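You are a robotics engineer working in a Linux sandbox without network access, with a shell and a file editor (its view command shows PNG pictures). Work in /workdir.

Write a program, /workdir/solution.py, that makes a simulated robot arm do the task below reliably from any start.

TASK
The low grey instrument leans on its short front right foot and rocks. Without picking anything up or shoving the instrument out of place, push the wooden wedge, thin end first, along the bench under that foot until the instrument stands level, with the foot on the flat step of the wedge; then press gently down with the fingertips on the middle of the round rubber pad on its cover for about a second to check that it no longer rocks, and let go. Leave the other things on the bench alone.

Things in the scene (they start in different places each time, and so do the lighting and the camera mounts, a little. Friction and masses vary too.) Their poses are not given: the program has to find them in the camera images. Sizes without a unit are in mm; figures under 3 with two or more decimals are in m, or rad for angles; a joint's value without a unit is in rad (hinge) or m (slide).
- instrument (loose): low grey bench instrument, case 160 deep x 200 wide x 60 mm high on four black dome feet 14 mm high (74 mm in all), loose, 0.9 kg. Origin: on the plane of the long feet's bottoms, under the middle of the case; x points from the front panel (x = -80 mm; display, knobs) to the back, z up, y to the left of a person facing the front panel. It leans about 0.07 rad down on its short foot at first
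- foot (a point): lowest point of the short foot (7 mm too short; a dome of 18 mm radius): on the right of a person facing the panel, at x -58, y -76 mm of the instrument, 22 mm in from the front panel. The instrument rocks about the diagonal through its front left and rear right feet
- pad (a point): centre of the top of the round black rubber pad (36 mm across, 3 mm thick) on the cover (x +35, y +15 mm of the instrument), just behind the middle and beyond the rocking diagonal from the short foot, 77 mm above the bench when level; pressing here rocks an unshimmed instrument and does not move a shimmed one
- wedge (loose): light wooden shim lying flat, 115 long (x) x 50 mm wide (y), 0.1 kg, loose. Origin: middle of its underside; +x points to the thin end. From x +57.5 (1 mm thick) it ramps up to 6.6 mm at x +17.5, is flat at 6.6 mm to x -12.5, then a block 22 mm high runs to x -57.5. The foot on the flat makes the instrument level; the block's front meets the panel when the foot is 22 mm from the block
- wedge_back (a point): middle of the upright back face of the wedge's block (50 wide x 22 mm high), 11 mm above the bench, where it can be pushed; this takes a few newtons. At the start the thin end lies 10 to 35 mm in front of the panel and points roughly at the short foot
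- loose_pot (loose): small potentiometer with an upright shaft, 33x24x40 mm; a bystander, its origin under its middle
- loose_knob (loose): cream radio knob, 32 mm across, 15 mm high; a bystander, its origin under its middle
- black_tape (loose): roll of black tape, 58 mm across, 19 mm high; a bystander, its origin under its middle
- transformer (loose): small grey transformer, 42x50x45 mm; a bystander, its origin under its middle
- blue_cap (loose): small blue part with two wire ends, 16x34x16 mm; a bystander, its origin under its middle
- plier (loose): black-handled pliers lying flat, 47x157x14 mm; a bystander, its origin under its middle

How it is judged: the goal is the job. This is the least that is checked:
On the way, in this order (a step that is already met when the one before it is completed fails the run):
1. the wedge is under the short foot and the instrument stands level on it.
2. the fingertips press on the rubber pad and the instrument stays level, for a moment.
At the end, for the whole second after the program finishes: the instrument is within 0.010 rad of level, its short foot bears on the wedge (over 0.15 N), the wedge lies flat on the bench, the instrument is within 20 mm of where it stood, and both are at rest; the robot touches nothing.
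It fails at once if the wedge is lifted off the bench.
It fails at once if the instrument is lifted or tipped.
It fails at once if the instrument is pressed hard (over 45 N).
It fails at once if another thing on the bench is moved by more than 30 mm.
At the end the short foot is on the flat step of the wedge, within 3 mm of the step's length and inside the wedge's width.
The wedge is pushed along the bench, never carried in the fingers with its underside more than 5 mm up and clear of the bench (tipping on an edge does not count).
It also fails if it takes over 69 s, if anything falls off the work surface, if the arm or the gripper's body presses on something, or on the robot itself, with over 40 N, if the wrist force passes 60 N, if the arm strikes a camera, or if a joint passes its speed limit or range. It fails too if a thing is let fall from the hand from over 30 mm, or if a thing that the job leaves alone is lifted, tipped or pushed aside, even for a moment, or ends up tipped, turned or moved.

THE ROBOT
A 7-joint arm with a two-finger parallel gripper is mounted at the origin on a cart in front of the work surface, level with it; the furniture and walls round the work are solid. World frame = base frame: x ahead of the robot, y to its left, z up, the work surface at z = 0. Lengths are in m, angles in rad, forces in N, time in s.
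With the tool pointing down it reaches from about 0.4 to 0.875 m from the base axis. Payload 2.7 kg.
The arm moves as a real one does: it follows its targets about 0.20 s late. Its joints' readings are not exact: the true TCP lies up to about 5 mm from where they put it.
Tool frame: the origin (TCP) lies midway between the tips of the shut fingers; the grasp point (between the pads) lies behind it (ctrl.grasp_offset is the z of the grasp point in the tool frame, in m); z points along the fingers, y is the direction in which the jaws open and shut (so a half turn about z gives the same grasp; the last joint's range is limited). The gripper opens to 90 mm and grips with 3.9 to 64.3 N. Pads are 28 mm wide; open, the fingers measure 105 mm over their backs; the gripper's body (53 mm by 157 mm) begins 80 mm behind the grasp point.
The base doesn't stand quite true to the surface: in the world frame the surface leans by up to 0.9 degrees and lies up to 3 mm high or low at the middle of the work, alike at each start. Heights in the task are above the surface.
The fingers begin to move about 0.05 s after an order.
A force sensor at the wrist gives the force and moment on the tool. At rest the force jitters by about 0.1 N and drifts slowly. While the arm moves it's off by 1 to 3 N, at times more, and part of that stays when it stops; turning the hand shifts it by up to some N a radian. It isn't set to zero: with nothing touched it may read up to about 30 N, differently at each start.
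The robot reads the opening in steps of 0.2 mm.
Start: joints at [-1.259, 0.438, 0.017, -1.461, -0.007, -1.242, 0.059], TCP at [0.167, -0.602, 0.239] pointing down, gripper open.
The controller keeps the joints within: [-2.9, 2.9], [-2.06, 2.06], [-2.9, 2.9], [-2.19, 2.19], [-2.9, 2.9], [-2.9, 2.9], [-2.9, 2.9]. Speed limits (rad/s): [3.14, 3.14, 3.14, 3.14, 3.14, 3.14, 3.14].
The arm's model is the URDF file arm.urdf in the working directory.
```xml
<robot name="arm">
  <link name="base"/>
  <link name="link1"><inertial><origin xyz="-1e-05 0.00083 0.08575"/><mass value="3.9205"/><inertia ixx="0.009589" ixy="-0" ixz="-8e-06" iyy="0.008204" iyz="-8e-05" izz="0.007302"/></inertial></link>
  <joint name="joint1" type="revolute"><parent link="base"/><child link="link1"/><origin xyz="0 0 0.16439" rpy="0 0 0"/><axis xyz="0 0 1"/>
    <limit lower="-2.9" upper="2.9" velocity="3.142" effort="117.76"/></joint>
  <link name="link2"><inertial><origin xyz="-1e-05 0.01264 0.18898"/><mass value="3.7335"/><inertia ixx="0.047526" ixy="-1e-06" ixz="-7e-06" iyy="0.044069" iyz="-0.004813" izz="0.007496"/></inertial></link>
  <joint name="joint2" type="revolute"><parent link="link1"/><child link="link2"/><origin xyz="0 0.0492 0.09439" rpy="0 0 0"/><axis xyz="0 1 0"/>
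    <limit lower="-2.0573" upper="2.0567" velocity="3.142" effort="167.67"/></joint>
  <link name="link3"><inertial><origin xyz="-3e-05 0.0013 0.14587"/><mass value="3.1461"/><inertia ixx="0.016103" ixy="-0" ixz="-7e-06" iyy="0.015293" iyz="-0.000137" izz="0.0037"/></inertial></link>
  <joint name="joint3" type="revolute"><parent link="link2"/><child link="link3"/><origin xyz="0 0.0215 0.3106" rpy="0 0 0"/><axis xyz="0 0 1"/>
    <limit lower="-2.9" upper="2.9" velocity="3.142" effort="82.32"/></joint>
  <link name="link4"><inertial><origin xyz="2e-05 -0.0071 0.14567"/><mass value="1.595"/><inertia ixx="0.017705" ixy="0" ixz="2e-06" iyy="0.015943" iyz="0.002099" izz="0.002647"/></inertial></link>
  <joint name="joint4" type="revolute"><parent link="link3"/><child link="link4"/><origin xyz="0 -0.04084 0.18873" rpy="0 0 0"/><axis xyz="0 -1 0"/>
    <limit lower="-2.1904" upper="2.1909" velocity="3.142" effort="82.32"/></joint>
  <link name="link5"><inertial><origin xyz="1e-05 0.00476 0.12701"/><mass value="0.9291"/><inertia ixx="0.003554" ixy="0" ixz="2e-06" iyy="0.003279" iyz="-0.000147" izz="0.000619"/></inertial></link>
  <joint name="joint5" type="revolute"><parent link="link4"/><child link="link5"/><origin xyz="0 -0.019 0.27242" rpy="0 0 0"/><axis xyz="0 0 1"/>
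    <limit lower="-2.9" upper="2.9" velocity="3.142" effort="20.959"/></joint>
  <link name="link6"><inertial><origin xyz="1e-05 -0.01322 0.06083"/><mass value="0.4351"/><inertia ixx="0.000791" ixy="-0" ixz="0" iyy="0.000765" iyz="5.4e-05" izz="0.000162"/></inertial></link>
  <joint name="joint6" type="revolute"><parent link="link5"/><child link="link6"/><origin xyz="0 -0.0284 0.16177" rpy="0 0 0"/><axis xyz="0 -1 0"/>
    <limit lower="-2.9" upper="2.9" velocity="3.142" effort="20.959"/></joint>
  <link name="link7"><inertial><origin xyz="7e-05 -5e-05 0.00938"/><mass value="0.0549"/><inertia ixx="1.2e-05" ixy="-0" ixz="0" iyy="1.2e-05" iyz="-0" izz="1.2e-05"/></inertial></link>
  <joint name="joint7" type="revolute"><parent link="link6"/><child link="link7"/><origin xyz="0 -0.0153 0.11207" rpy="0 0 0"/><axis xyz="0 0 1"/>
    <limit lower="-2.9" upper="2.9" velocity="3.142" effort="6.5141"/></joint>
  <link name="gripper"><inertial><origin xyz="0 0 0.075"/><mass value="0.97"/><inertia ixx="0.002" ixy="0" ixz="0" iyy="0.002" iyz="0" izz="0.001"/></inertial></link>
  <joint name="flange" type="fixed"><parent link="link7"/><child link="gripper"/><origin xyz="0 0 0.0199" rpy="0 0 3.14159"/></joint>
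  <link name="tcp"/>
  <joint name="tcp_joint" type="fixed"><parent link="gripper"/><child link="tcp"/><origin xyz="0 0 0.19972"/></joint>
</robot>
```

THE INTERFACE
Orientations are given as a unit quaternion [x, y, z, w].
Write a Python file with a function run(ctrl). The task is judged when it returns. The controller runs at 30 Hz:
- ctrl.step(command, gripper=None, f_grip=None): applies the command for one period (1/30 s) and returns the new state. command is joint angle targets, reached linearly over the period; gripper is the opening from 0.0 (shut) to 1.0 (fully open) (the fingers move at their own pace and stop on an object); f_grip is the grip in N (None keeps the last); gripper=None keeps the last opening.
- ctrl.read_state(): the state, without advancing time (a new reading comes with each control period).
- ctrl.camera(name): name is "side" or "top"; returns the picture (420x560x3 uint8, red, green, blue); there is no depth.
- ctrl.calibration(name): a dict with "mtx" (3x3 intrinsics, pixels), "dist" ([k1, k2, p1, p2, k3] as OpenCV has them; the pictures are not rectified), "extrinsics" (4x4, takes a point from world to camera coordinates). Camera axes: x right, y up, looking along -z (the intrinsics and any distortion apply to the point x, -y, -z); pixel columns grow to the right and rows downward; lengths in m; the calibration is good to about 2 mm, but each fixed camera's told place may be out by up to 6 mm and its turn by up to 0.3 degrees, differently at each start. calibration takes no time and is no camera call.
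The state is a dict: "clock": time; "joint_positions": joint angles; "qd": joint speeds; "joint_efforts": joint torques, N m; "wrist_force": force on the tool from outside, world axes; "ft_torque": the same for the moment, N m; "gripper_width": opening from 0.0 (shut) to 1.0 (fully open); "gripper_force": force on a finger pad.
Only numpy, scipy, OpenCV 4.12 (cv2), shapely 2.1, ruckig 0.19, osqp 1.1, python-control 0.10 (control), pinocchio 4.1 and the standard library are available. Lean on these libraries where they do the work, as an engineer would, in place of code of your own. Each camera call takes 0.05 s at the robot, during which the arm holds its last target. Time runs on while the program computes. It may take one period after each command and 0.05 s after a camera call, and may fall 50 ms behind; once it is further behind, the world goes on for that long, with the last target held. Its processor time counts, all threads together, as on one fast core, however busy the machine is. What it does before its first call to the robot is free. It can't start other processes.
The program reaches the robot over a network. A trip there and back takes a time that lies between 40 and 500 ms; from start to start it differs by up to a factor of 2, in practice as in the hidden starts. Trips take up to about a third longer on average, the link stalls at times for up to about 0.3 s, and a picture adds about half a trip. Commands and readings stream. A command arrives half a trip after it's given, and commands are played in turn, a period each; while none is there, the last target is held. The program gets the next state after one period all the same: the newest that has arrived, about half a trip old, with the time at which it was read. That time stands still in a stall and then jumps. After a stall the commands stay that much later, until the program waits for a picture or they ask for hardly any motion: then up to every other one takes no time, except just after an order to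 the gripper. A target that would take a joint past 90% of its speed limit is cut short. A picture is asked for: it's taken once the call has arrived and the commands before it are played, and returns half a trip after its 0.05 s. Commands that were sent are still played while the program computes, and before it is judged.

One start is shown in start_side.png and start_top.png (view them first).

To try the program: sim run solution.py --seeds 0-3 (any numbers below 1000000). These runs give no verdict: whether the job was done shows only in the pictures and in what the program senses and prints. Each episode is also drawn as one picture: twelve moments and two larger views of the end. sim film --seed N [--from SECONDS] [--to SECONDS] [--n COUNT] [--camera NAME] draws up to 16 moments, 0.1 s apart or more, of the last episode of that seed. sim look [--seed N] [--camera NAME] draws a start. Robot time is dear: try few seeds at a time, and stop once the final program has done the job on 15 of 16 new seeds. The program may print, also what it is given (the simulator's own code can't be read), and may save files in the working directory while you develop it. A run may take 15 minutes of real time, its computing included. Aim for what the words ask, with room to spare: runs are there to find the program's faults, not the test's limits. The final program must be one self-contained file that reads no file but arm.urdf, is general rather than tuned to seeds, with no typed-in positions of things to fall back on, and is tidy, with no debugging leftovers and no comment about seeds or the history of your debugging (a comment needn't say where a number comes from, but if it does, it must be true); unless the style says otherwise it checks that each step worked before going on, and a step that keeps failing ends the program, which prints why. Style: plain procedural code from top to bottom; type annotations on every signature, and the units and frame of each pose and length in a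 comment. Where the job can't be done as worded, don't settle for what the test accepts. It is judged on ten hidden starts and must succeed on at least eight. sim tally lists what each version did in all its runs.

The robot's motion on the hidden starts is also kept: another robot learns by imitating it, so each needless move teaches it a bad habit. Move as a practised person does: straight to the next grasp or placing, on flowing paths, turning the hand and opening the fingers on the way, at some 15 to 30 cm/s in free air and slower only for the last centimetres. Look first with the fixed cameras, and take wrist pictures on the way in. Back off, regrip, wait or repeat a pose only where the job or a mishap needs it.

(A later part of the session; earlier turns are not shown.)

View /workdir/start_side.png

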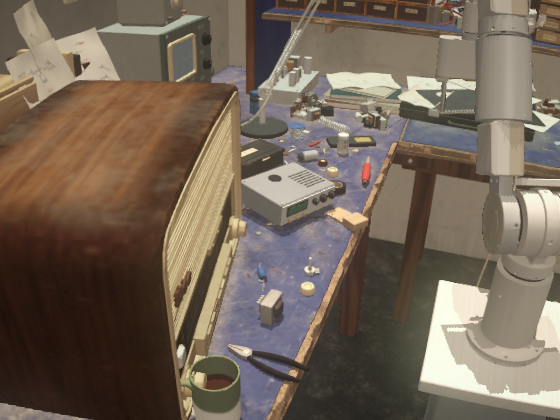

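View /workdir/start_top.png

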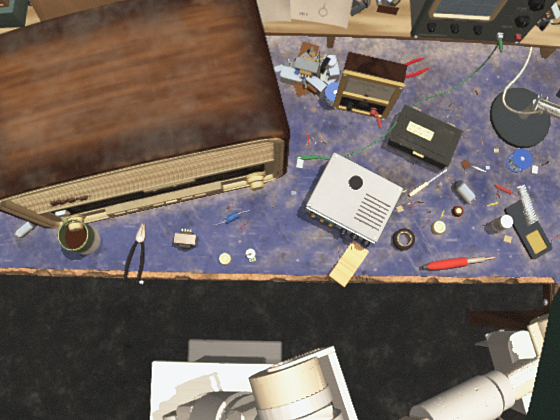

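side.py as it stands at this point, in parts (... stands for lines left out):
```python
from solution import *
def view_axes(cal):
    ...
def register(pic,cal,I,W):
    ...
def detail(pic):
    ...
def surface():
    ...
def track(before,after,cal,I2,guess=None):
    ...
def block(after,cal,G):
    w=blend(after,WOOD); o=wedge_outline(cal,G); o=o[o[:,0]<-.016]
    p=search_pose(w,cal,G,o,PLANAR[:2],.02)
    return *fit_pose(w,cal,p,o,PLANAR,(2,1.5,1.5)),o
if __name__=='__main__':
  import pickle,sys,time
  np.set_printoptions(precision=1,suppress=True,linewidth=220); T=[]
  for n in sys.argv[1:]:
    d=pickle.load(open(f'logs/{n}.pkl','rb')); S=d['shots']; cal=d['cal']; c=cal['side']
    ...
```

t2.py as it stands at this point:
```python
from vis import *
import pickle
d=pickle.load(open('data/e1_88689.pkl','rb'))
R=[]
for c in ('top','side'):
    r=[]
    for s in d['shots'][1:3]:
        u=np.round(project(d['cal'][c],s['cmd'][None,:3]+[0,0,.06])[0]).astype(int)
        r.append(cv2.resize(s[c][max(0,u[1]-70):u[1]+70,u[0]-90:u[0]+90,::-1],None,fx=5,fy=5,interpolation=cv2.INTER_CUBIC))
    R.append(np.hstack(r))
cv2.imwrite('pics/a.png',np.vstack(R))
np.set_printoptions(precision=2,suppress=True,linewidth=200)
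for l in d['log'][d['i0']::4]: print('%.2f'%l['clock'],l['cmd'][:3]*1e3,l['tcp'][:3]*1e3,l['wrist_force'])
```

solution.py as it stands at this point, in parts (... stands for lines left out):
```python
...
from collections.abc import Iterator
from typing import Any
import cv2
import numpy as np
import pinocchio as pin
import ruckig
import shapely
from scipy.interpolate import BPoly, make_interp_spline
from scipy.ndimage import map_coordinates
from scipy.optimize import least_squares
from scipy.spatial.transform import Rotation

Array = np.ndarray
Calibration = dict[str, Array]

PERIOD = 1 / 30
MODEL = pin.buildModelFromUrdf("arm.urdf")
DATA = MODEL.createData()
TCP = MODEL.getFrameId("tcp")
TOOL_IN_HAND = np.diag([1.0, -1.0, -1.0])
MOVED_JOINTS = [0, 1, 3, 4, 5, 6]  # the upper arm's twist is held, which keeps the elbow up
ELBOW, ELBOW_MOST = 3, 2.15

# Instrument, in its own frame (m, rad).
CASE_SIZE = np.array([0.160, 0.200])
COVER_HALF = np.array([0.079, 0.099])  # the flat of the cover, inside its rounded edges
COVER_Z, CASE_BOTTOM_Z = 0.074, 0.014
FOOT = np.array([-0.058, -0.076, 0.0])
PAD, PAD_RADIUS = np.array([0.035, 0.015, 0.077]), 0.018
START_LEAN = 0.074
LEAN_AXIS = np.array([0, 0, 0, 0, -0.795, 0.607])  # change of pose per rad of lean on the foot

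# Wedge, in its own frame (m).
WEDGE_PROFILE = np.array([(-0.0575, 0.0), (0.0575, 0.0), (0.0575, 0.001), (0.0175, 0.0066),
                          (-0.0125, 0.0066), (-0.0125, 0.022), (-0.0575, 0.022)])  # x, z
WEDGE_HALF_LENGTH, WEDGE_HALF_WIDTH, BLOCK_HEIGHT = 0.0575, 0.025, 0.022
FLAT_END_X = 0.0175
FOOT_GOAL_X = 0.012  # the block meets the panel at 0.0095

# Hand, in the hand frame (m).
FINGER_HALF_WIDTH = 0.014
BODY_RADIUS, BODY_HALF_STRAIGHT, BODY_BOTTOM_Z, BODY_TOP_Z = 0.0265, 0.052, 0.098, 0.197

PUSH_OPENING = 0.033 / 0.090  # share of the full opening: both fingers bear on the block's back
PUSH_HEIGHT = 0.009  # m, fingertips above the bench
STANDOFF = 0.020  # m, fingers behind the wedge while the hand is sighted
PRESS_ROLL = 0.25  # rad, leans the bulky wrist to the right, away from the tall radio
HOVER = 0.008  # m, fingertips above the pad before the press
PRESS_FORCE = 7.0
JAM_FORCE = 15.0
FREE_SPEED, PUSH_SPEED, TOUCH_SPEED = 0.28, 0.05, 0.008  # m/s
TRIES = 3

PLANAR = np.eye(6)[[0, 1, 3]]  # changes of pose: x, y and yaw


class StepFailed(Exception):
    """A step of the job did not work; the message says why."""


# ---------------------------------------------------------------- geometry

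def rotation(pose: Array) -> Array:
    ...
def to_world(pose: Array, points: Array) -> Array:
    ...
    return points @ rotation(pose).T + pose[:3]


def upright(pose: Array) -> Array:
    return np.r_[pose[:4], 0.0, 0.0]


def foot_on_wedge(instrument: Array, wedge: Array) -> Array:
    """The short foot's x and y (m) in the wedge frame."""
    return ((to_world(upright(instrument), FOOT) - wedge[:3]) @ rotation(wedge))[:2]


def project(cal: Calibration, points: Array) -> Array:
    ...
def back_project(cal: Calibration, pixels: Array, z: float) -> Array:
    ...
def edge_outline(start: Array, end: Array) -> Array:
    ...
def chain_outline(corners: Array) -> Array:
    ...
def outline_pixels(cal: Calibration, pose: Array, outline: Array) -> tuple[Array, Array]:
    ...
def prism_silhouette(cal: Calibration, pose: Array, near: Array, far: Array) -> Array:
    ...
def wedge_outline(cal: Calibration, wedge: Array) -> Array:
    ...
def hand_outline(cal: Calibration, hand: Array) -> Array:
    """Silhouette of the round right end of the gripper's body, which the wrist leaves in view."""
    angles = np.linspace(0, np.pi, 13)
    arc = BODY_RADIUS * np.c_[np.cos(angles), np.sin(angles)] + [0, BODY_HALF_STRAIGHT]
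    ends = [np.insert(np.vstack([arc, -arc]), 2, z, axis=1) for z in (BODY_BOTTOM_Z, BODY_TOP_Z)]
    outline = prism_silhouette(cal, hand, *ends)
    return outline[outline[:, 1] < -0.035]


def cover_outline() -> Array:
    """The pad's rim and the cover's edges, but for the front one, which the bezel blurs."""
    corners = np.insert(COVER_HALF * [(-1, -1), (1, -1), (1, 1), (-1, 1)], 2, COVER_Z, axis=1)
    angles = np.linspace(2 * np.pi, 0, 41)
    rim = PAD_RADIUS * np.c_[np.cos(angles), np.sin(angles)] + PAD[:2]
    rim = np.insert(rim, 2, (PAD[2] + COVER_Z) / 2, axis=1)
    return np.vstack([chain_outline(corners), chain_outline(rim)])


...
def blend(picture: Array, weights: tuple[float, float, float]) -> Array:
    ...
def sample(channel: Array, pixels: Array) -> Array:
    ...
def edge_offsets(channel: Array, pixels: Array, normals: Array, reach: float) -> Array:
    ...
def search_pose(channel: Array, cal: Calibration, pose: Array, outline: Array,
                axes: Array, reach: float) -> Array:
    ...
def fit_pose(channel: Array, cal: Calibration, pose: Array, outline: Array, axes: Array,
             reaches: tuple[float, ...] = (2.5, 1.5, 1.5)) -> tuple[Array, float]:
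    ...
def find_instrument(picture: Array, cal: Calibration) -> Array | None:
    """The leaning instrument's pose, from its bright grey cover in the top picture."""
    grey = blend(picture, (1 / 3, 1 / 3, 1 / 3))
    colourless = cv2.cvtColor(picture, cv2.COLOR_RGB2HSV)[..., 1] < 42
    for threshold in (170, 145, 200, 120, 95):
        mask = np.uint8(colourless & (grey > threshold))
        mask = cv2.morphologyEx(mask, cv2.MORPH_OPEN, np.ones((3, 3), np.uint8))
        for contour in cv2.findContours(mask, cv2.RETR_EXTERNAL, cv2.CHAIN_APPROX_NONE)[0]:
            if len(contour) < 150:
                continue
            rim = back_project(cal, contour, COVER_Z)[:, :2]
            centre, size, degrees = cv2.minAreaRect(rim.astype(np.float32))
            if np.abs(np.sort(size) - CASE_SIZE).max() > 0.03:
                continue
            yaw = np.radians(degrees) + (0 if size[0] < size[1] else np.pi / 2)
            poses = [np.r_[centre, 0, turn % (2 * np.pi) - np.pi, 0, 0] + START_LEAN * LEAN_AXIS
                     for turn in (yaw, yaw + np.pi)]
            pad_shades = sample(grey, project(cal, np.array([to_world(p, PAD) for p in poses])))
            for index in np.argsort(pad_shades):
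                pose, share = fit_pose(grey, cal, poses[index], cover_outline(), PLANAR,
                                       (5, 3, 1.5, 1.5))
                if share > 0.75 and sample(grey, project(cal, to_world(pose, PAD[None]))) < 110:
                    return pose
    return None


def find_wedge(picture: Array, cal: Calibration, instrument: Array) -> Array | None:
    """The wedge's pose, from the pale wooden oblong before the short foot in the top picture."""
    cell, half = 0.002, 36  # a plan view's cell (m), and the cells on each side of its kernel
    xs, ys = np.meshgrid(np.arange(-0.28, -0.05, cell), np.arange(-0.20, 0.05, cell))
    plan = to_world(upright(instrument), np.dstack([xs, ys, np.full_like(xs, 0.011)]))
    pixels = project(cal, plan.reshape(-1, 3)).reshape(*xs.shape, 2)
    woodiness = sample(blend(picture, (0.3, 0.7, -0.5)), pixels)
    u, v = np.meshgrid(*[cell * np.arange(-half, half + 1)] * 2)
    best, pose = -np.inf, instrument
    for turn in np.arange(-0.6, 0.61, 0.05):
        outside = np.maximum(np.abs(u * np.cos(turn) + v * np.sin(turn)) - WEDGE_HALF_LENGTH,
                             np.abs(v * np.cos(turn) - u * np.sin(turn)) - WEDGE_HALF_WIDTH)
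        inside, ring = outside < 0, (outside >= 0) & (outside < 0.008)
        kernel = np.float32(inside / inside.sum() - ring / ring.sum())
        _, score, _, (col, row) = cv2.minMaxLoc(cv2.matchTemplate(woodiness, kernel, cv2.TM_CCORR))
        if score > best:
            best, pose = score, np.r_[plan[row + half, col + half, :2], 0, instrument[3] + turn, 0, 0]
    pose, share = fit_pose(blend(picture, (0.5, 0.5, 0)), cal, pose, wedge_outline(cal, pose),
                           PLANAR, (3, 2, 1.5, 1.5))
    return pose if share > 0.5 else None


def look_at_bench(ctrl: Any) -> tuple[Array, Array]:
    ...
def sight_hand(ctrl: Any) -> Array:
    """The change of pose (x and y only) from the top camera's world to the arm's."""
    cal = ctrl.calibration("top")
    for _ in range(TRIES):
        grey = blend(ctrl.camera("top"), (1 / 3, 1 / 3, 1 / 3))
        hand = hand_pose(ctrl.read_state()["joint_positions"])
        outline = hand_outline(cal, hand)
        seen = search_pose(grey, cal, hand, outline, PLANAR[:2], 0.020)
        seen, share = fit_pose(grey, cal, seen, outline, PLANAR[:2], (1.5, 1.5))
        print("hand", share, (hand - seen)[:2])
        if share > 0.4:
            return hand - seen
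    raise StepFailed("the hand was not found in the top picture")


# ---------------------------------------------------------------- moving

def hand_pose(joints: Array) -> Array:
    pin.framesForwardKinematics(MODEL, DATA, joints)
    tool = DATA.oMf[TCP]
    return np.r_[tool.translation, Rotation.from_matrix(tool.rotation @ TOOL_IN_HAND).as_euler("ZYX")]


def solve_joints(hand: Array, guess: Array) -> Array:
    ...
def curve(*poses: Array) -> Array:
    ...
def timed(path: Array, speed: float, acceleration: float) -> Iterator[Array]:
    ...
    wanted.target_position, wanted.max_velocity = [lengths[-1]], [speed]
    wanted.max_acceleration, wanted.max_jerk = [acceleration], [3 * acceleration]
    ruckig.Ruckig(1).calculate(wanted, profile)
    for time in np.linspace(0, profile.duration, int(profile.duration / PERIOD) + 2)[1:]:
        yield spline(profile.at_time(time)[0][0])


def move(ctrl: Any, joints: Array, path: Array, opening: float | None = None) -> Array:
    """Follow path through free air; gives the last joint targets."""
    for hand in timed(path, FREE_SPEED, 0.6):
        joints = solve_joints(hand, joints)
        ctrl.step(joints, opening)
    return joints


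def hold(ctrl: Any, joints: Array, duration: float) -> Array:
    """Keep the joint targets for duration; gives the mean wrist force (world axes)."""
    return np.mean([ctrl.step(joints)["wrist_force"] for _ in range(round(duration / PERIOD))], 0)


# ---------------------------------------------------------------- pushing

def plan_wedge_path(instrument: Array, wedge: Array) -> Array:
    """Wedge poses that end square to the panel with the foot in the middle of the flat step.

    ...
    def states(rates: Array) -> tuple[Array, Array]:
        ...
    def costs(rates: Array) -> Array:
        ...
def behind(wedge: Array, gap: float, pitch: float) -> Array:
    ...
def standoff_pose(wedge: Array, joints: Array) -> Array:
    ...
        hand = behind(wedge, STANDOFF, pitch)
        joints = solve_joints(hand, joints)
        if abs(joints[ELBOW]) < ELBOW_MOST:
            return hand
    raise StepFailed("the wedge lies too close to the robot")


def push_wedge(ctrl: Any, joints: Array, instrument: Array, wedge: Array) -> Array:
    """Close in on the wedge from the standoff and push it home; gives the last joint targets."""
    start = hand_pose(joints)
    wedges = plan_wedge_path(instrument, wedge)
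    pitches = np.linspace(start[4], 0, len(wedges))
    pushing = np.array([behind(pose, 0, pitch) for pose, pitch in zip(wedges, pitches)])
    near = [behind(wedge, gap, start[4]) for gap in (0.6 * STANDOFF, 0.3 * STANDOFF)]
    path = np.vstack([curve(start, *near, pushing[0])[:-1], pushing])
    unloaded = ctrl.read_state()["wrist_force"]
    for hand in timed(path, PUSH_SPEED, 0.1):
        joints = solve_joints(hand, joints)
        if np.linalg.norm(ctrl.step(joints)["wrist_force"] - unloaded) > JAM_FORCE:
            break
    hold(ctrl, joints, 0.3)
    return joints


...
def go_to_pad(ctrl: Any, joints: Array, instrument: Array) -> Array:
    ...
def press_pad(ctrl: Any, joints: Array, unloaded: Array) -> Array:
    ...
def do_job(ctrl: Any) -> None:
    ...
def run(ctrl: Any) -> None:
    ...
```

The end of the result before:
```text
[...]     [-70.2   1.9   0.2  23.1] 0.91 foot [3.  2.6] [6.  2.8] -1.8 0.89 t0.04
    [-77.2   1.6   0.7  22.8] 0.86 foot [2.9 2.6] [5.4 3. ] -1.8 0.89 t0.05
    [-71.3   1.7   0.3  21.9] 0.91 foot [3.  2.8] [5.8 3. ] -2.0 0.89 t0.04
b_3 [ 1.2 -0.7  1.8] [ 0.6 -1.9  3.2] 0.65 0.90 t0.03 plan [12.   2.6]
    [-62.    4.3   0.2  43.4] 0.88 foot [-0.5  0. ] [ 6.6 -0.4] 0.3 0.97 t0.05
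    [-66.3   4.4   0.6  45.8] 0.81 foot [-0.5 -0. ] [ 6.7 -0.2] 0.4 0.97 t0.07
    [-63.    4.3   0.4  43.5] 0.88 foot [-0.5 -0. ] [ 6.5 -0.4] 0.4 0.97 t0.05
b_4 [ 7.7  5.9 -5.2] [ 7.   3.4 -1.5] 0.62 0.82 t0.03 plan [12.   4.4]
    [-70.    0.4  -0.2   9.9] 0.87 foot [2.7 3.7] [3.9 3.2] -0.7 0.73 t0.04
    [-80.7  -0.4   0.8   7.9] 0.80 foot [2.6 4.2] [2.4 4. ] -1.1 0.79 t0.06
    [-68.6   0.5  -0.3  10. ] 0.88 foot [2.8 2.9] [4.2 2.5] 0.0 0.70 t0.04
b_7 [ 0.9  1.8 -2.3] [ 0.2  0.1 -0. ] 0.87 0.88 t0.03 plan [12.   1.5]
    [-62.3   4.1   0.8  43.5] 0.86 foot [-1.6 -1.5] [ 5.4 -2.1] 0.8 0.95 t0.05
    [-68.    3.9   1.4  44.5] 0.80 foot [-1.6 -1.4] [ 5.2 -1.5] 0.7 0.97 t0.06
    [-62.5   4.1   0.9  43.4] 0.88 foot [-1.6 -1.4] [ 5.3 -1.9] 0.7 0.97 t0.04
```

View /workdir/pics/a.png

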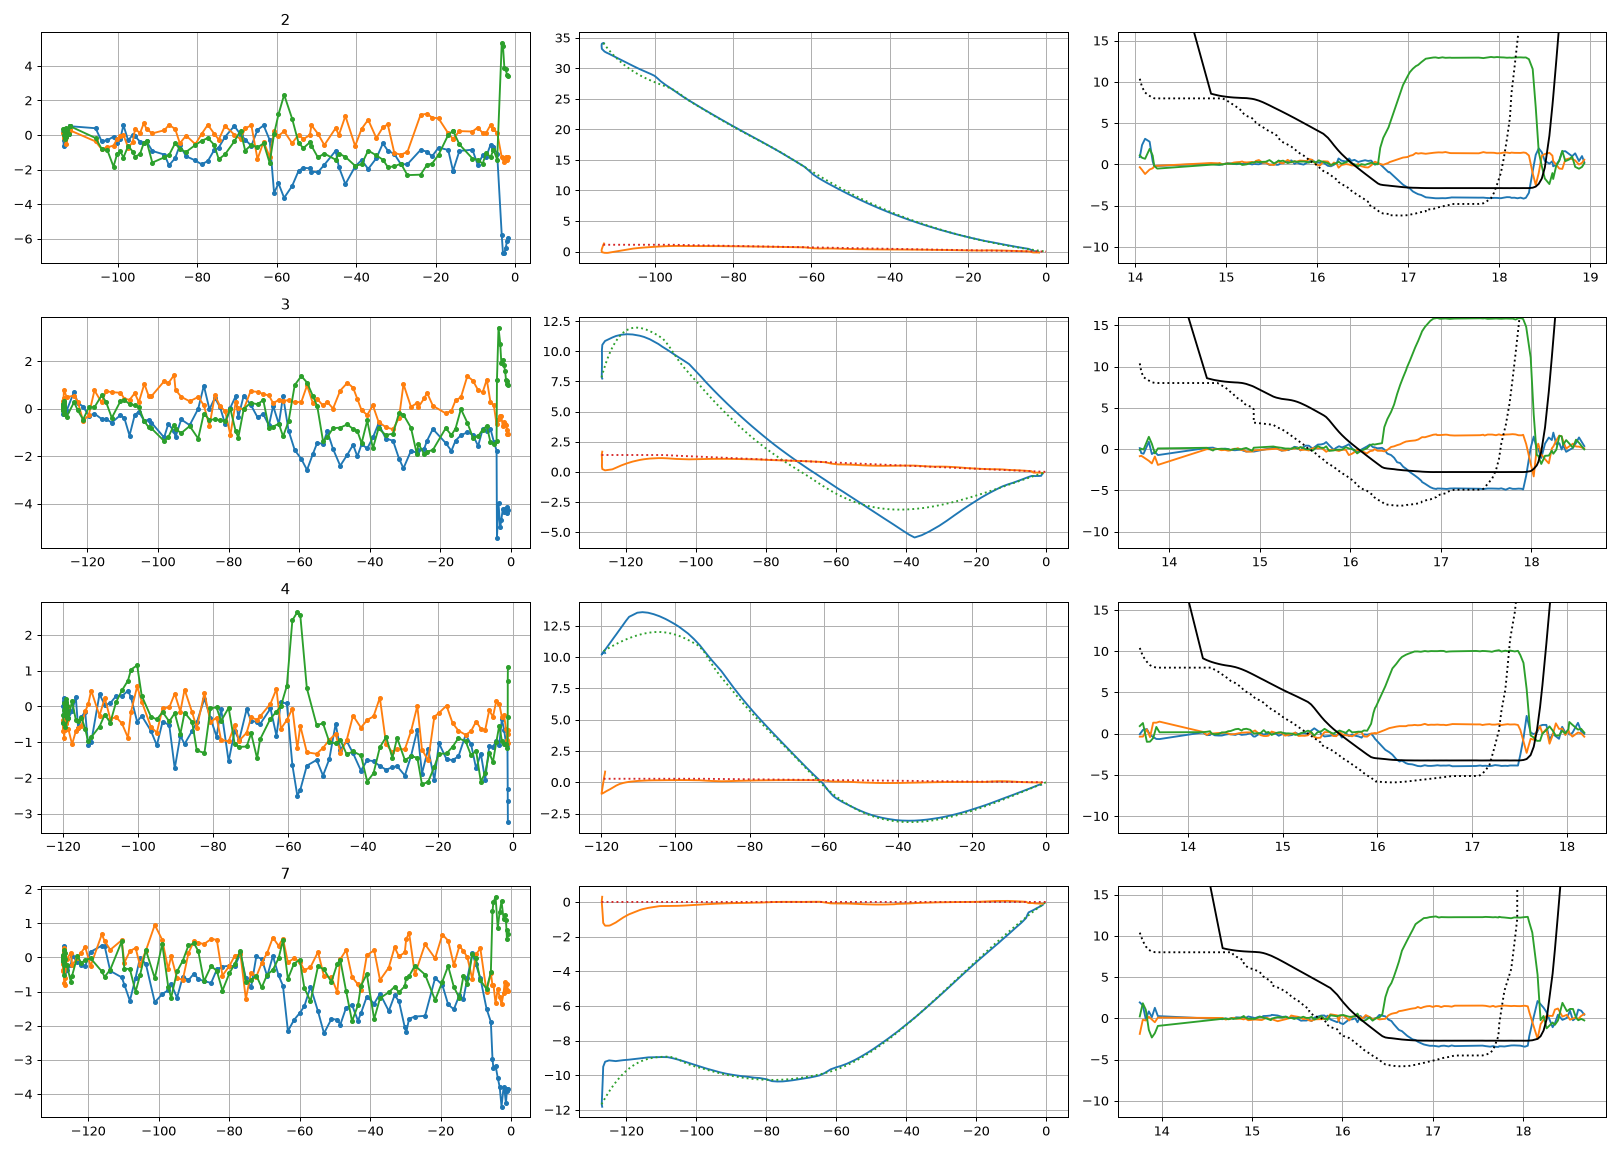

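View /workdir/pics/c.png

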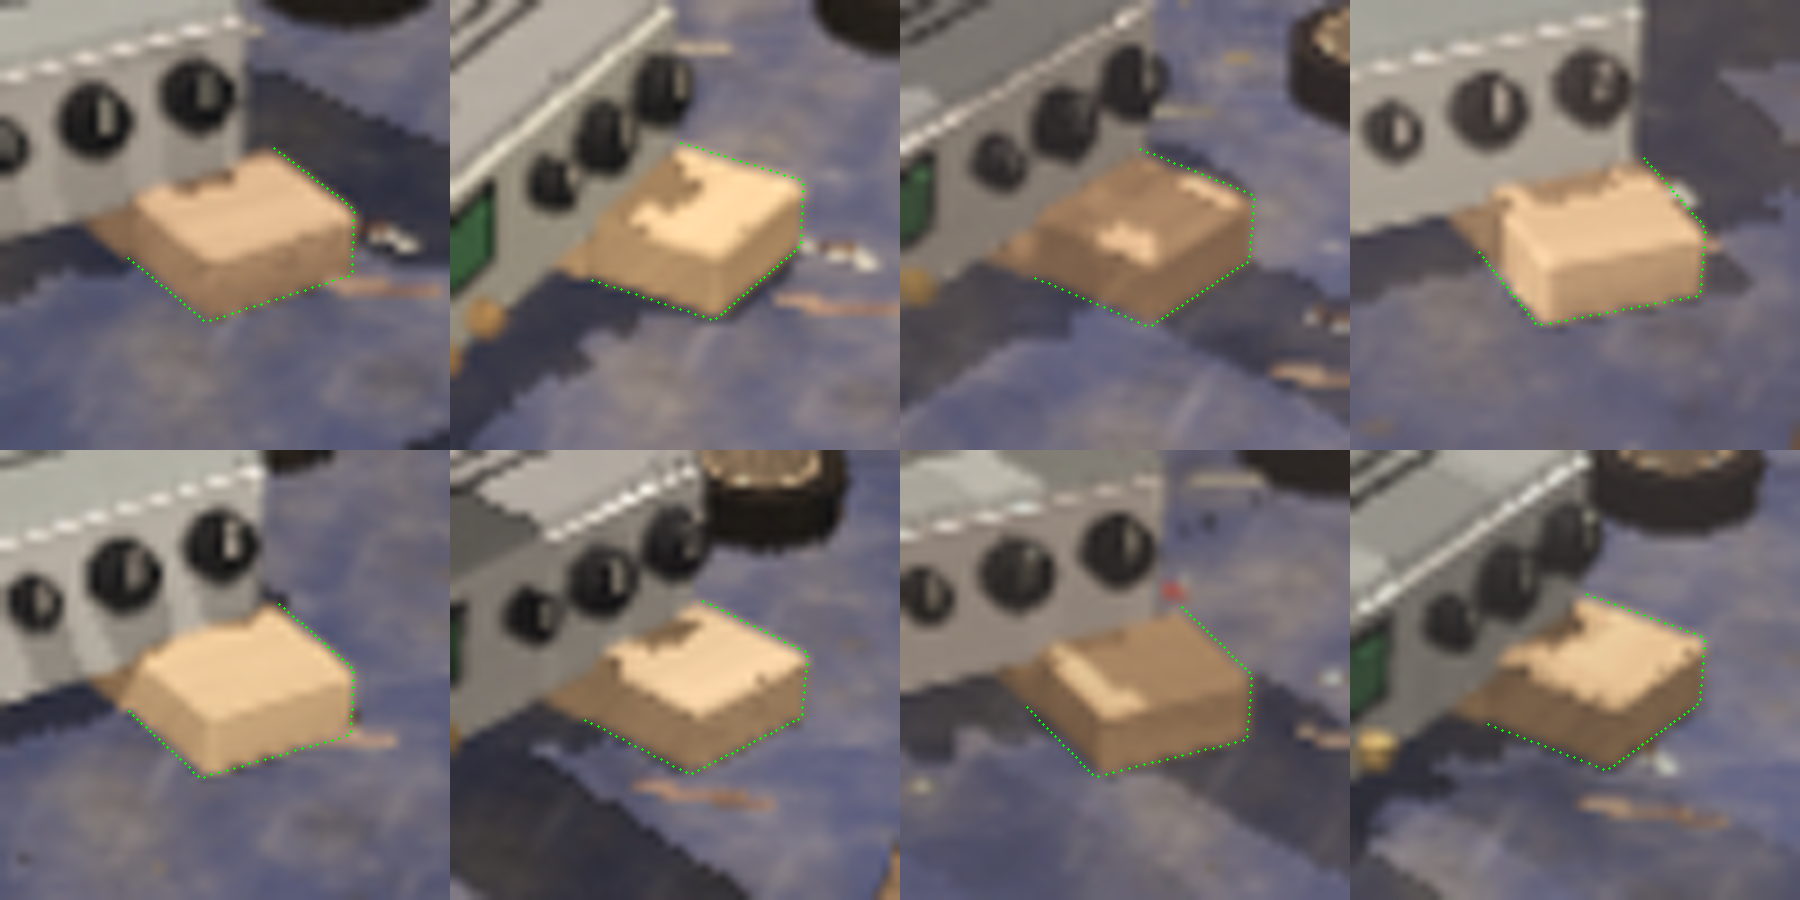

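```bash
cd /workdir; cat > hs.py <<'E'
from solution import *
import pickle,sys
np.set_printoptions(precision=1,suppress=True,linewidth=220); T=[]
for n in sys.argv[1:]:
    d=pickle.load(open(f'logs/{n}.pkl','rb')); S=[s for s in d['shots'] if s['cam']=='top']; cal=d['cal']['top']; out=[]
    for k,s in enumerate(S[1:3]):
        g=blend(s['im'],(1/3,)*3); h=hand_pose(s['state']['joint_positions']); o=hand_outline(cal,h)
        p=search_pose(g,cal,h,o,PLANAR[:2],.02); p,sh=fit_pose(g,cal,p,o,PLANAR[:2],(1.5,1.5)); out+=[(h-p)[:2]*1e3,'%.2f'%sh, (h-hand_pose(d['log'][s['i']-1]['q']))[:3]*1e3]
        if k==0:
            px=outline_pixels(cal,p,o)[0]; u=px.mean(0).astype(int)-25
            v=cv2.resize(s['im'][u[1]:u[1]+50,u[0]:u[0]+50,::-1],None,fx=8,fy=8,interpolation=cv2.INTER_CUBIC)
            for q in px: cv2.circle(v,tuple(((q-u+.5)*8).astype(int)),1,(0,0,255),-1)
            cv2.putText(v,n,(5,25),0,.8,(0,255,0),2); T.append(v)
    print(n,*out)
while len(T)%4: T.append(T[0]*0)
cv2.imwrite('pics/a.png',np.vstack([np.hstack(T[i:i+4]) for i in range(0,len(T),4)]))
E
python hs.py a_0 a_1 a_9 a_11 b_2 b_3 b_4 b_7
```

View /workdir/pics/a.png

```text
a_0 [-1.7  1.6] 0.69 [ 0.2 -0.7  1.7] [-2.9  0.8] 0.89 [0. 0. 0.]
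a_1 [ 5.  -4.8] 0.70 [ 0.3 -0.5  1.6] [ 4.3 -5.3] 0.55 [-0.  0.  0.]
a_9 [-7.7 -0.5] 0.53 [ 0.2 -0.4  1.5] [-6.9 -0.2] 0.64 [ 0.1 -0.2  0.1]
a_11 [7.5 1.1] 0.89 [ 0.2 -0.6  1.1] [7.8 1.5] 0.83 [0. 0. 0.]
b_2 [-3.7 -0.5] 0.86 [ 0.2 -0.7  1.5] [-4.3 -0.5] 0.78 [-0.9  0.5 -0.2]
b_3 [0.2 7.2] 0.80 [ 0.4 -0.6  1.9] [0.3 8.3] 0.54 [-0.4  0.1 -0.1]
b_4 [ 6.8 -1.2] 0.79 [ 0.2 -0.8  2.2] [ 6.4 -2.3] 0.76 [-0.7  0.4 -0.1]
b_7 [0.1 2.7] 0.81 [ 0.4 -0.6  1.8] [-1.6  2.5] 0.46 [-0.2  0.  -0.1]
```

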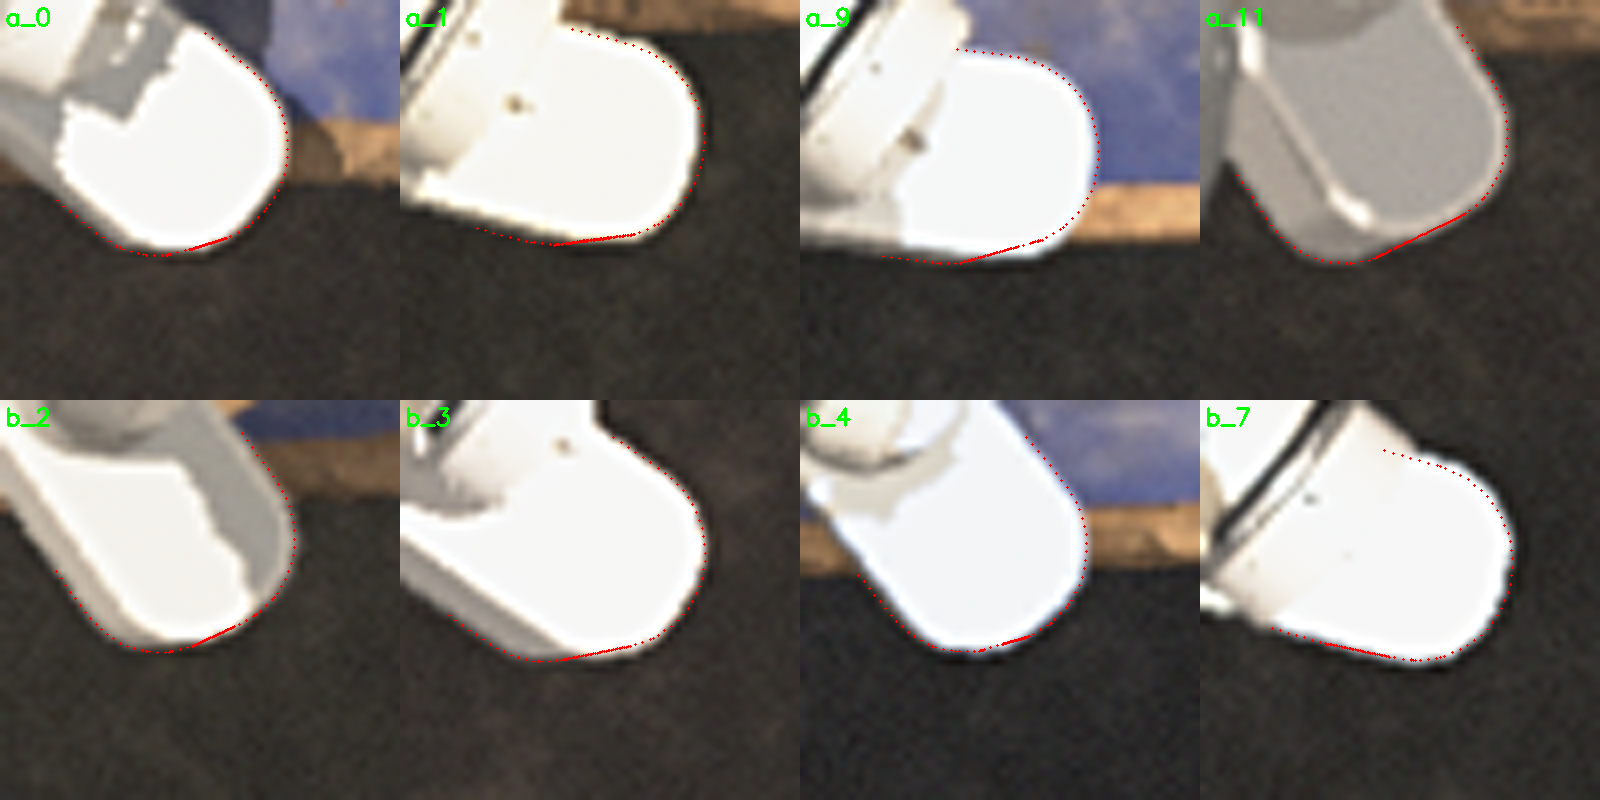

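```bash
cd /workdir; cat > hs2.py <<'E'
from solution import *
import pickle,sys,itertools
D=[]
for n in 'a_0 a_1 a_9 a_11 b_2 b_3 b_4 b_7'.split():
    d=pickle.load(open(f'logs/{n}.pkl','rb')); S=[s for s in d['shots'] if s['cam']=='top']; cal=d['cal']['top']
    for s in S[1:3]:
        g=blend(s['im'],(1/3,)*3); h=hand_pose(s['state']['joint_positions']); o=hand_outline(cal,h)
        D.append((g,cal,h,search_pose(g,cal,h,o,PLANAR[:2],.02)))
def ol(cal,h,r,hw,zb,zt):
    half=np.array([hw,.0785])
    ring=np.array(shapely.box(*(r-half),*(half-r)).buffer(r,quad_segs=5).exterior.coords)[:-1]
    o=prism_silhouette(cal,h,*[np.insert(ring,2,z,axis=1) for z in (zb,zt)])
    return o[(o[:,1]<-.035)&(np.abs(o[:,5])<.5)]
for r,hw,zb in itertools.product((.018,.02,.022,.024),(.0255,.0265,.0275),(.098,.11)):
    R=[fit_pose(g,c,p,ol(c,h,r,hw,zb,.197),PLANAR[:2],(1.5,1.5)) for g,c,h,p in D]
    sh=np.array([x[1] for x in R]); e=np.array([(x[0]-d[2])[:2] for x,d in zip(R,D)])*1e3
    print(r,hw,zb,'%.2f %.2f'%(sh.mean(),sh.min()),(e[::2]-e[1::2]).std(0).round(2),e[::2].mean(0).round(2))
E
python hs2.py
```

```text
0.018 0.0255 0.098 0.73 0.54 [1.43 0.37] [0.99 0.82]
0.018 0.0255 0.11 0.66 0.51 [1.34 0.66] [0.59 0.91]
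0.018 0.0265 0.098 0.65 0.55 [1.03 1.14] [0.52 0.7 ]
0.018 0.0265 0.11 0.70 0.57 [1.11 0.93] [0.45 1.11]
0.018 0.0275 0.098 0.52 0.00 [1.67 2.82] [0.85 0.36]
0.018 0.0275 0.11 0.58 0.00 [1.38 2.41] [0.18 1.3 ]
0.02 0.0255 0.098 0.78 0.63 [1.11 0.51] [0.82 0.69]
0.02 0.0255 0.11 0.73 0.58 [0.92 0.5 ] [0.54 0.77]
0.02 0.0265 0.098 0.74 0.58 [1.13 1.08] [0.55 0.8 ]
0.02 0.0265 0.11 0.77 0.60 [0.97 0.81] [0.32 1.09]
0.02 0.0275 0.098 0.62 0.38 [1.5  1.72] [0.8  0.38]
0.02 0.0275 0.11 0.71 0.57 [1.23 1.54] [0.25 1.38]
0.022 0.0255 0.098 0.80 0.65 [1.31 0.56] [0.61 0.28]
0.022 0.0255 0.11 0.71 0.59 [1.24 0.54] [0.32 0.36]
0.022 0.0265 0.098 0.76 0.62 [0.66 0.46] [0.27 0.67]
0.022 0.0265 0.11 0.79 0.65 [0.68 0.5 ] [-0.01  0.77]
0.022 0.0275 0.098 0.65 0.44 [1.4  1.75] [0.52 0.44]
0.022 0.0275 0.11 0.74 0.58 [1.15 1.29] [-0.02  0.94]
0.024 0.0255 0.098 0.78 0.57 [1.39 0.56] [ 0.34 -0.17]
0.024 0.0255 0.11 0.68 0.57 [1.39 0.48] [ 0.12 -0.14]
0.024 0.0265 0.098 0.77 0.60 [0.7  0.56] [0.26 0.19]
0.024 0.0265 0.11 0.78 0.60 [0.84 0.61] [-0.08  0.3 ]
0.024 0.0275 0.098 0.68 0.55 [1.4  1.26] [0.26 0.06]
0.024 0.0275 0.11 0.78 0.63 [0.54 0.47] [-0.37  0.81]
```

```bash
cd /workdir; python - <<'E'
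s=open('solution.py').read()
def rep(a,b):
    global s
    assert s.count(a)==1,a
    s=s.replace(a,b)
def between(a,b,new):
    global s
    i=s.index(a); j=s.index(b,i) if b else len(s)
    s=s[:i]+new+s[j:]
rep('''Calibration = dict[str, Array]
''','''Calibration = dict[str, Array]
SideView = dict[str, Array]
''')
rep('''PERIOD = 1 / 30
''','''PERIOD = 1 / 30  # s
''')
rep("ELBOW, ELBOW_MOST = 3, 2.15","ELBOW, ELBOW_MOST = 3, 2.15  # the joint's index, and its greatest planned bend (rad)")
rep("COVER_Z, CASE_BOTTOM_Z = 0.074, 0.014","CASE_BOTTOM_Z, COVER_Z = 0.014, 0.074")
rep("FOOT_GOAL_X = 0.012  # the block meets the panel at 0.0095","FOOT_GOAL_X = 0.0095  # where the foot is to end, well onto the flat step\nFOOT_MOST_X, FOOT_MOST_Y = 0.015, 0.022  # the furthest out that the foot is accepted")
rep("FLAT_END_X = 0.0175\n","")
rep("BODY_RADIUS, BODY_HALF_STRAIGHT, BODY_BOTTOM_Z, BODY_TOP_Z = 0.0265, 0.052, 0.098, 0.197",
"BODY_HALF, BODY_CORNER_RADIUS = np.array([0.0265, 0.0785]), 0.022\nBODY_BOTTOM_Z, BODY_TOP_Z = 0.104, 0.197")
between("HOVER = 0.008","class StepFailed",'''HOVER = 0.004  # m, fingertips above the pad's nominal height before the press
PRESS_FORCE, JAM_FORCE = 6.0, 15.0  # N
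FREE_SPEED, PUSH_SPEED, TOUCH_SPEED = 0.28, 0.06, 0.005  # m/s
LEAN_SEEN = 0.02  # rad, the least lean or rock that the side camera tells for certain
TRIES = 3

PLANAR = np.eye(6)[[0, 1, 3]]  # changes of pose: x, y and yaw
UP = np.eye(6)[2]
GREY, YELLOW = (1 / 3, 1 / 3, 1 / 3), (0.5, 0.5, 0.0)  # weights of red, green and blue
WOOD_IN_LIGHT, WOOD_IN_SHADE = (0.3, 0.7, -0.5), (1.0, 0.0, -1.0)


''')
between('''    angles = np.linspace(0, np.pi, 13)''','def cover_outline','''    core = BODY_HALF - BODY_CORNER_RADIUS
    section = shapely.box(*-core, *core).buffer(BODY_CORNER_RADIUS, quad_segs=5)
    ring = np.array(section.exterior.coords)[:-1]
    ends = [np.insert(ring, 2, z, axis=1) for z in (BODY_BOTTOM_Z, BODY_TOP_Z)]
    outline = prism_silhouette(cal, hand, *ends)
    return outline[(outline[:, 1] < -0.035) & (np.abs(outline[:, 5]) < 0.5)]


''')
s=s.replace("(1 / 3, 1 / 3, 1 / 3))","GREY)").replace("blend(picture, (0.3, 0.7, -0.5))","blend(picture, WOOD_IN_LIGHT)").replace("blend(picture, (0.5, 0.5, 0))","blend(picture, YELLOW)")
rep('''        print("hand", share, (hand - seen)[:2])
''','')
rep('''            best, pose = score, np.r_[plan[row + half, col + half, :2], 0, instrument[3] + turn, 0, 0]
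''','''            best = score
            pose = np.r_[plan[row + half, col + half, :2], 0, instrument[3] + turn, 0, 0]
''')
rep('''# ---------------------------------------------------------------- moving
''','''def markings(picture: Array) -> Array:
    """Local contrast, which a shadow leaves much the same."""
    shade = np.log(blend(picture, GREY) + 10)
    return shade - cv2.GaussianBlur(shade, (0, 0), 2.5)


def learn_side_view(ctrl: Any, instrument: Array, wedge: Array) -> SideView:
    """How the side camera shows the two things at their known poses, for checking them later.

    The shifts take a pose from the top camera's world to the side camera's; the spots (m) are
    marked places on the panel and cover, in the instrument frame.
    """
    cal = ctrl.calibration("side")
    across = np.c_[cal["extrinsics"][:2, :3], np.zeros((2, 3))]
    picture = ctrl.camera("side")

    grey, outline = blend(picture, GREY), cover_outline()
    seen = search_pose(grey, cal, instrument, outline, across, 0.030)
    seen = fit_pose(grey, cal, seen, outline, across, (1.5, 1.5))[0]

    wood, guess = blend(picture, WOOD_IN_SHADE), wedge + seen - instrument
    outline = wedge_outline(cal, guess)
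    guess = search_pose(wood, cal, guess, outline, across, 0.010)
    seen_wedge = fit_pose(wood, cal, guess, outline, across, (1.5, 1.5))[0]

    half_x, half_y = CASE_SIZE / 2
    ys = np.arange(-half_y, half_y, 0.003)
    panel = [(-half_x, y, z) for y in ys for z in np.arange(CASE_BOTTOM_Z, COVER_Z, 0.003)]
    cover = [(x, y, COVER_Z) for y in ys for x in np.linspace(-half_x, half_x, 33)]
    spots = np.array(panel + cover)
    contrasts = sample(markings(picture), project(cal, to_world(seen, spots)))
    marked = np.abs(contrasts) > 0.06
    return {"instrument_shift": seen - instrument, "wedge_shift": seen_wedge - wedge,
            "spots": spots[marked], "contrasts": contrasts[marked]}


def track_instrument(picture: Array, cal: Calibration, view: SideView,
                     instrument: Array) -> Array | None:
    """The instrument's pose near its last one, by matching its markings in a side picture."""
    channel = markings(picture)
    axes = np.vstack([LEAN_AXIS, PLANAR]) * [[0.01], [0.001], [0.001], [0.01]]
    base = upright(instrument)

    def errors(x: Array) -> Array:
        spots = to_world(base + view["instrument_shift"] + x @ axes, view["spots"])
        return sample(channel, project(cal, spots)) - view["contrasts"]

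    def slopes(x: Array) -> Array:
        return np.array([errors(x + d) - errors(x - d) for d in 0.3 * np.eye(4)]).T / 0.6

    # A shove at the short foot's corner both moves the instrument back and turns it left.
    tried = [np.array([lean, shove, 0.0, shove]) for lean in range(8) for shove in (0, 3, 6, 9)]
    start = min(tried, key=lambda x: np.abs(errors(x)).sum())
    fit = least_squares(errors, start, slopes, loss="cauchy", f_scale=0.05, xtol=1e-3, max_nfev=15)
    likeness = np.corrcoef(fit.fun + view["contrasts"], view["contrasts"])[0, 1]
    return base + fit.x @ axes if likeness > 0.5 else None


def track_wedge(picture: Array, cal: Calibration, view: SideView, wedge: Array) -> Array | None:
    """The wedge's pose near the expected one, from its block in a side picture."""
    wood, guess = blend(picture, WOOD_IN_SHADE), wedge + view["wedge_shift"]
    outline = wedge_outline(cal, guess)
    outline = outline[outline[:, 0] < -0.016]
    guess = search_pose(wood, cal, guess, outline, PLANAR[:2], 0.030)
    seen, share = fit_pose(wood, cal, guess, outline, PLANAR, (2, 1.5, 1.5))
    return seen - view["wedge_shift"] if share > 0.4 else None


def look_from_side(ctrl: Any, view: SideView, instrument: Array,
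                   wedge: Array) -> tuple[Array, Array]:
    """Present poses of the instrument and the wedge, given the expected ones."""
    cal = ctrl.calibration("side")
    for _ in range(TRIES):
        picture = ctrl.camera("side")
        seen_instrument = track_instrument(picture, cal, view, instrument)
        seen_wedge = track_wedge(picture, cal, view, wedge)
        if seen_instrument is not None and seen_wedge is not None:
            return seen_instrument, seen_wedge
    raise StepFailed("the side camera did not find the instrument and the wedge where expected")


# ---------------------------------------------------------------- moving
''')
rep('''def foot_on_wedge(''','''def lean_of(instrument: Array) -> float:
    """How far (rad) the instrument leans down on its short foot."""
    return float(instrument @ LEAN_AXIS)


def foot_on_wedge(''')
rep('''    return np.r_[tool.translation, Rotation.from_matrix(tool.rotation @ TOOL_IN_HAND).as_euler("ZYX")]
''','''    angles = Rotation.from_matrix(tool.rotation @ TOOL_IN_HAND).as_euler("ZYX")
    return np.r_[tool.translation, angles]
''')
between('def move(','def hold(','''def move(ctrl: Any, joints: Array, path: Array, opening: float | None = None) -> Array:
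    """Follow path through free air; gives the last joint targets.

    The fingers take the opening only once the hand is well clear of what it was touching.
    """
    for hand in timed(path, FREE_SPEED, 0.6):
        joints = solve_joints(hand, joints)
        clear = np.linalg.norm(hand[:3] - path[0, :3]) > 0.06
        ctrl.step(joints, opening if clear else None)
    return joints


''')
between('def push_wedge(',None,'''def push_wedge(ctrl: Any, joints: Array, wedges: Array) -> Array:
    """Close in from the standoff and push the wedge through its poses; gives the joint targets."""
    start = hand_pose(joints)
    pitches = np.linspace(start[4], 0, len(wedges))
    pushing = np.array([behind(pose, 0, pitch) for pose, pitch in zip(wedges, pitches)])
    near = [behind(wedges[0], gap, start[4]) for gap in (0.6 * STANDOFF, 0.3 * STANDOFF)]
    path = np.vstack([curve(start, *near, pushing[0])[:-1], pushing])
    unloaded = ctrl.read_state()["wrist_force"]
    for hand in timed(path, PUSH_SPEED, 0.12):
        joints = solve_joints(hand, joints)
        if np.linalg.norm(ctrl.step(joints)["wrist_force"] - unloaded) > JAM_FORCE:
            print("The push met too much resistance and was cut short.")
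            break
    hold(ctrl, joints, 0.15)
    return joints


# ---------------------------------------------------------------- pressing

def hover_pose(instrument: Array) -> Array:
    """The hand's pose just above the pad of the level instrument."""
    pad = to_world(upright(instrument), PAD)
    return np.r_[pad, instrument[3] / 2, 0, PRESS_ROLL] + HOVER * UP


def swing(low: Array, hover: Array) -> Array:
    """The hand's path from behind the wedge: back off it, over the panel, down to hover."""
    backed = low - 0.025 * np.r_[np.cos(low[3]), np.sin(low[3]), 0, 0, 0, 0]
    return curve(low, backed + 0.01 * UP, backed + 0.20 * UP,
                 hover + 0.09 * UP, hover + 0.04 * UP, hover)


def press_pad(ctrl: Any, joints: Array) -> tuple[Array, bool]:
    """Lower the fingertips to PRESS_FORCE; gives the joint targets and whether they bear."""
    unloaded = hold(ctrl, joints, 0.1)
    hand = hand_pose(joints)
    lowest = hand[2] - HOVER - 0.012
    borne = 0.0  # s
    for _ in range(round(8 / PERIOD)):
        joints = solve_joints(hand, joints)
        force = (ctrl.step(joints)["wrist_force"] - unloaded)[2]
        hand[2] -= PERIOD * (TOUCH_SPEED if force < 1.0 else 0.0005 * (PRESS_FORCE - force))
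        borne = borne + PERIOD if force > 0.7 * PRESS_FORCE else 0.0
        if borne > 0.55 or hand[2] < lowest:
            break
    return joints, borne > 0.55


# ---------------------------------------------------------------- the job

def shim(ctrl: Any, view: SideView, instrument: Array, wedge: Array) -> tuple[Array, Array]:
    """Push the wedge home and check it from above the pad.

    Gives the joint targets there and the level instrument's pose.
    """
    joints = np.array(ctrl.read_state()["joint_positions"])
    standoff = standoff_pose(wedge, joints)
    path = curve(hand_pose(joints), standoff + 0.10 * UP, standoff)
    for _ in range(TRIES):
        joints = move(ctrl, joints, path, PUSH_OPENING)
        hold(ctrl, joints, 0.1)
        shift = sight_hand(ctrl)
        wedges = plan_wedge_path(instrument, wedge)
        joints = push_wedge(ctrl, joints, wedges + shift)
        hover = hover_pose(instrument) + shift
        joints = move(ctrl, joints, swing(hand_pose(joints), hover), 0.0)

        instrument, wedge = look_from_side(ctrl, view, instrument, wedges[-1])
        foot_x, foot_y = foot_on_wedge(instrument, wedge)
        print(f"Pushed: lean {lean_of(instrument):.3f} rad, foot at x {1000 * foot_x:.1f}, "
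              f"y {1000 * foot_y:.1f} mm of the wedge.")
        if abs(foot_y) > FOOT_MOST_Y:
            raise StepFailed("the wedge went in beside the foot")
        if foot_x < FOOT_MOST_X:
            if abs(lean_of(instrument)) > LEAN_SEEN:
                raise StepFailed("the wedge is home but the instrument still leans")
            return joints, instrument
        path = swing(standoff_pose(wedge + shift, joints), hover)[::-1]
    raise StepFailed("the foot did not get onto the wedge's flat step")


def try_rocking(ctrl: Any, view: SideView, joints: Array, instrument: Array) -> None:
    """Press on the pad, watch for rocking, and let go."""
    joints, pressed = press_pad(ctrl, joints)
    picture = ctrl.camera("side")
    hand = hand_pose(joints)
    joints = move(ctrl, joints, curve(hand, hand + 0.05 * UP))
    hold(ctrl, joints, 0.2)
    if not pressed:
        raise StepFailed("the fingertips did not come to bear on the pad")
    loaded = track_instrument(picture, ctrl.calibration("side"), view, instrument)
    if loaded is None:
        raise StepFailed("the side camera did not find the instrument during the press")
    rock = abs(lean_of(loaded) - lean_of(instrument))
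    if rock > LEAN_SEEN:
        raise StepFailed(f"the instrument still rocks by {rock:.3f} rad")
    print(f"Pressed: the instrument stands firm (it gave {rock:.3f} rad).")


def run(ctrl: Any) -> None:
    try:
        instrument, wedge = look_at_bench(ctrl)
        view = learn_side_view(ctrl, instrument, wedge)
        joints, instrument = shim(ctrl, view, instrument, wedge)
        try_rocking(ctrl, view, joints, instrument)
    except StepFailed as why:
        print(f"Stopped: {why}.")
''')
open('solution.py','w').write(s)
E
cat > t5.py <<'E'
from solution import *
import pickle,time,itertools
np.set_printoptions(precision=1,suppress=True,linewidth=220)
class C:
    def __init__(s,d,ims): s.d=d; s.ims=ims
    def calibration(s,n): return s.d['cal'][n]
    def camera(s,n): return s.ims.pop(0)
for n in 'a_0 a_1 a_9 a_11 b_2 b_3 b_4 b_7'.split():
    d=pickle.load(open(f'logs/{n}.pkl','rb')); S=d['shots']; sd=[s['im'] for s in S if s['cam']=='side']
    c=C(d,[S[0]['im'],sd[0],sd[3],sd[4]]); I,W=look_at_bench(c); v=learn_side_view(c,I,W); t=time.process_time()
    I2,W2=look_from_side(c,v,I,plan_wedge_path(I,W)[-1]); t=time.process_time()-t
    print(n,'%.3f %.3f t%.2f'%(lean_of(I2),lean_of(track_instrument(sd[4],d['cal']['side'],v,I2)),t),foot_on_wedge(I2,W2)*1e3,'unshimmed %.3f'%lean_of(track_instrument(sd[1],d['cal']['side'],v,I)))
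# kinematic sweep over extremes
q0=np.array([-1.259, 0.438, 0.017, -1.461, -0.007, -1.242, 0.059]); R=[]
for x,y,a,wx,wy,wa in itertools.product((.555,.64),(-.34,-.265),(-.82,-.2),(-.175,-.146),(-.096,-.056),(-.25,.25)):
    I=np.array([x,y,0,a,0,0]); W=np.r_[to_world(I,np.array([wx,wy,0])),a+wa,0,0]
    so=standoff_pose(W,q0); P=plan_wedge_path(I,W); pu=np.array([behind(p,0,k) for p,k in zip(P,np.linspace(so[4],0,len(P)))])
    sw=swing(pu[-1],hover_pose(I)); q=q0; Q=[]; rad=9
    for h in [*timed(curve(hand_pose(q0),so+.1*UP,so),.28,.6),*pu,*timed(sw,.28,.6)]:
        q=solve_joints(h,q); Q.append(q); T=DATA.oMi[6]; e=T.translation+T.rotation[:,1]*.115
        g=to_world(h,np.array([0,.0785,.2]))
        for p,r in ((e,.04),(g,0)): rad=min(rad,np.linalg.norm(np.maximum([.60-p[0],-.15-p[1],p[2]-.39],0))-r)
    tip=(np.array([to_world(h,np.array([.014,0,0])) for h in sw])-I[:3])@rotation(I); near=tip[(tip[:,0]>-.105)&(tip[:,0]<-.03)]
    Q=np.array(Q); R.append([so[4],Q[:,3].min(),rad,near[:,2].min(),(tip[0,0]-tip[tip[:,2]<.022,0].min()),sw[:,2].max(),np.abs([foot_on_wedge(I,p)[1] for p in P if foot_on_wedge(I,p)[0]<.062]).max()])
np.set_printoptions(precision=3); print('pitch elbow radio overpanel backoff top footy'); print(np.min(R,0),np.max(R,0))
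E
python t5.py; time sim look --seed 100 --camera top
```

```text
a_0 0.004 -0.006 t0.04 [6.  5.4] unshimmed 0.074
a_1 0.005 0.001 t0.06 [ 4.3 -1.5] unshimmed 0.074
a_9 0.005 0.001 t0.06 [  5.  -12.3] unshimmed 0.074
a_11 0.002 -0.005 t0.05 [5.6 0.1] unshimmed 0.075
b_2 0.003 -0.004 t0.06 [6.  2.8] unshimmed 0.075
b_3 0.012 0.008 t0.06 [ 6.7 -0.4] unshimmed 0.074
b_4 0.006 -0.003 t0.08 [4.3 3.1] unshimmed 0.075
b_7 0.010 0.003 t0.05 [ 5.3 -2.1] unshimmed 0.074
pitch elbow radio overpanel backoff top footy
[ 0.    -2.15   0.006  0.111  0.007  0.147  0.   ] [ 0.38  -1.843  0.13   0.111  0.007  0.147  0.027]
picture: /workdir/pics/look_2.png

real	0m2.595s
user	0m0.028s
sys	0m0.000s
```

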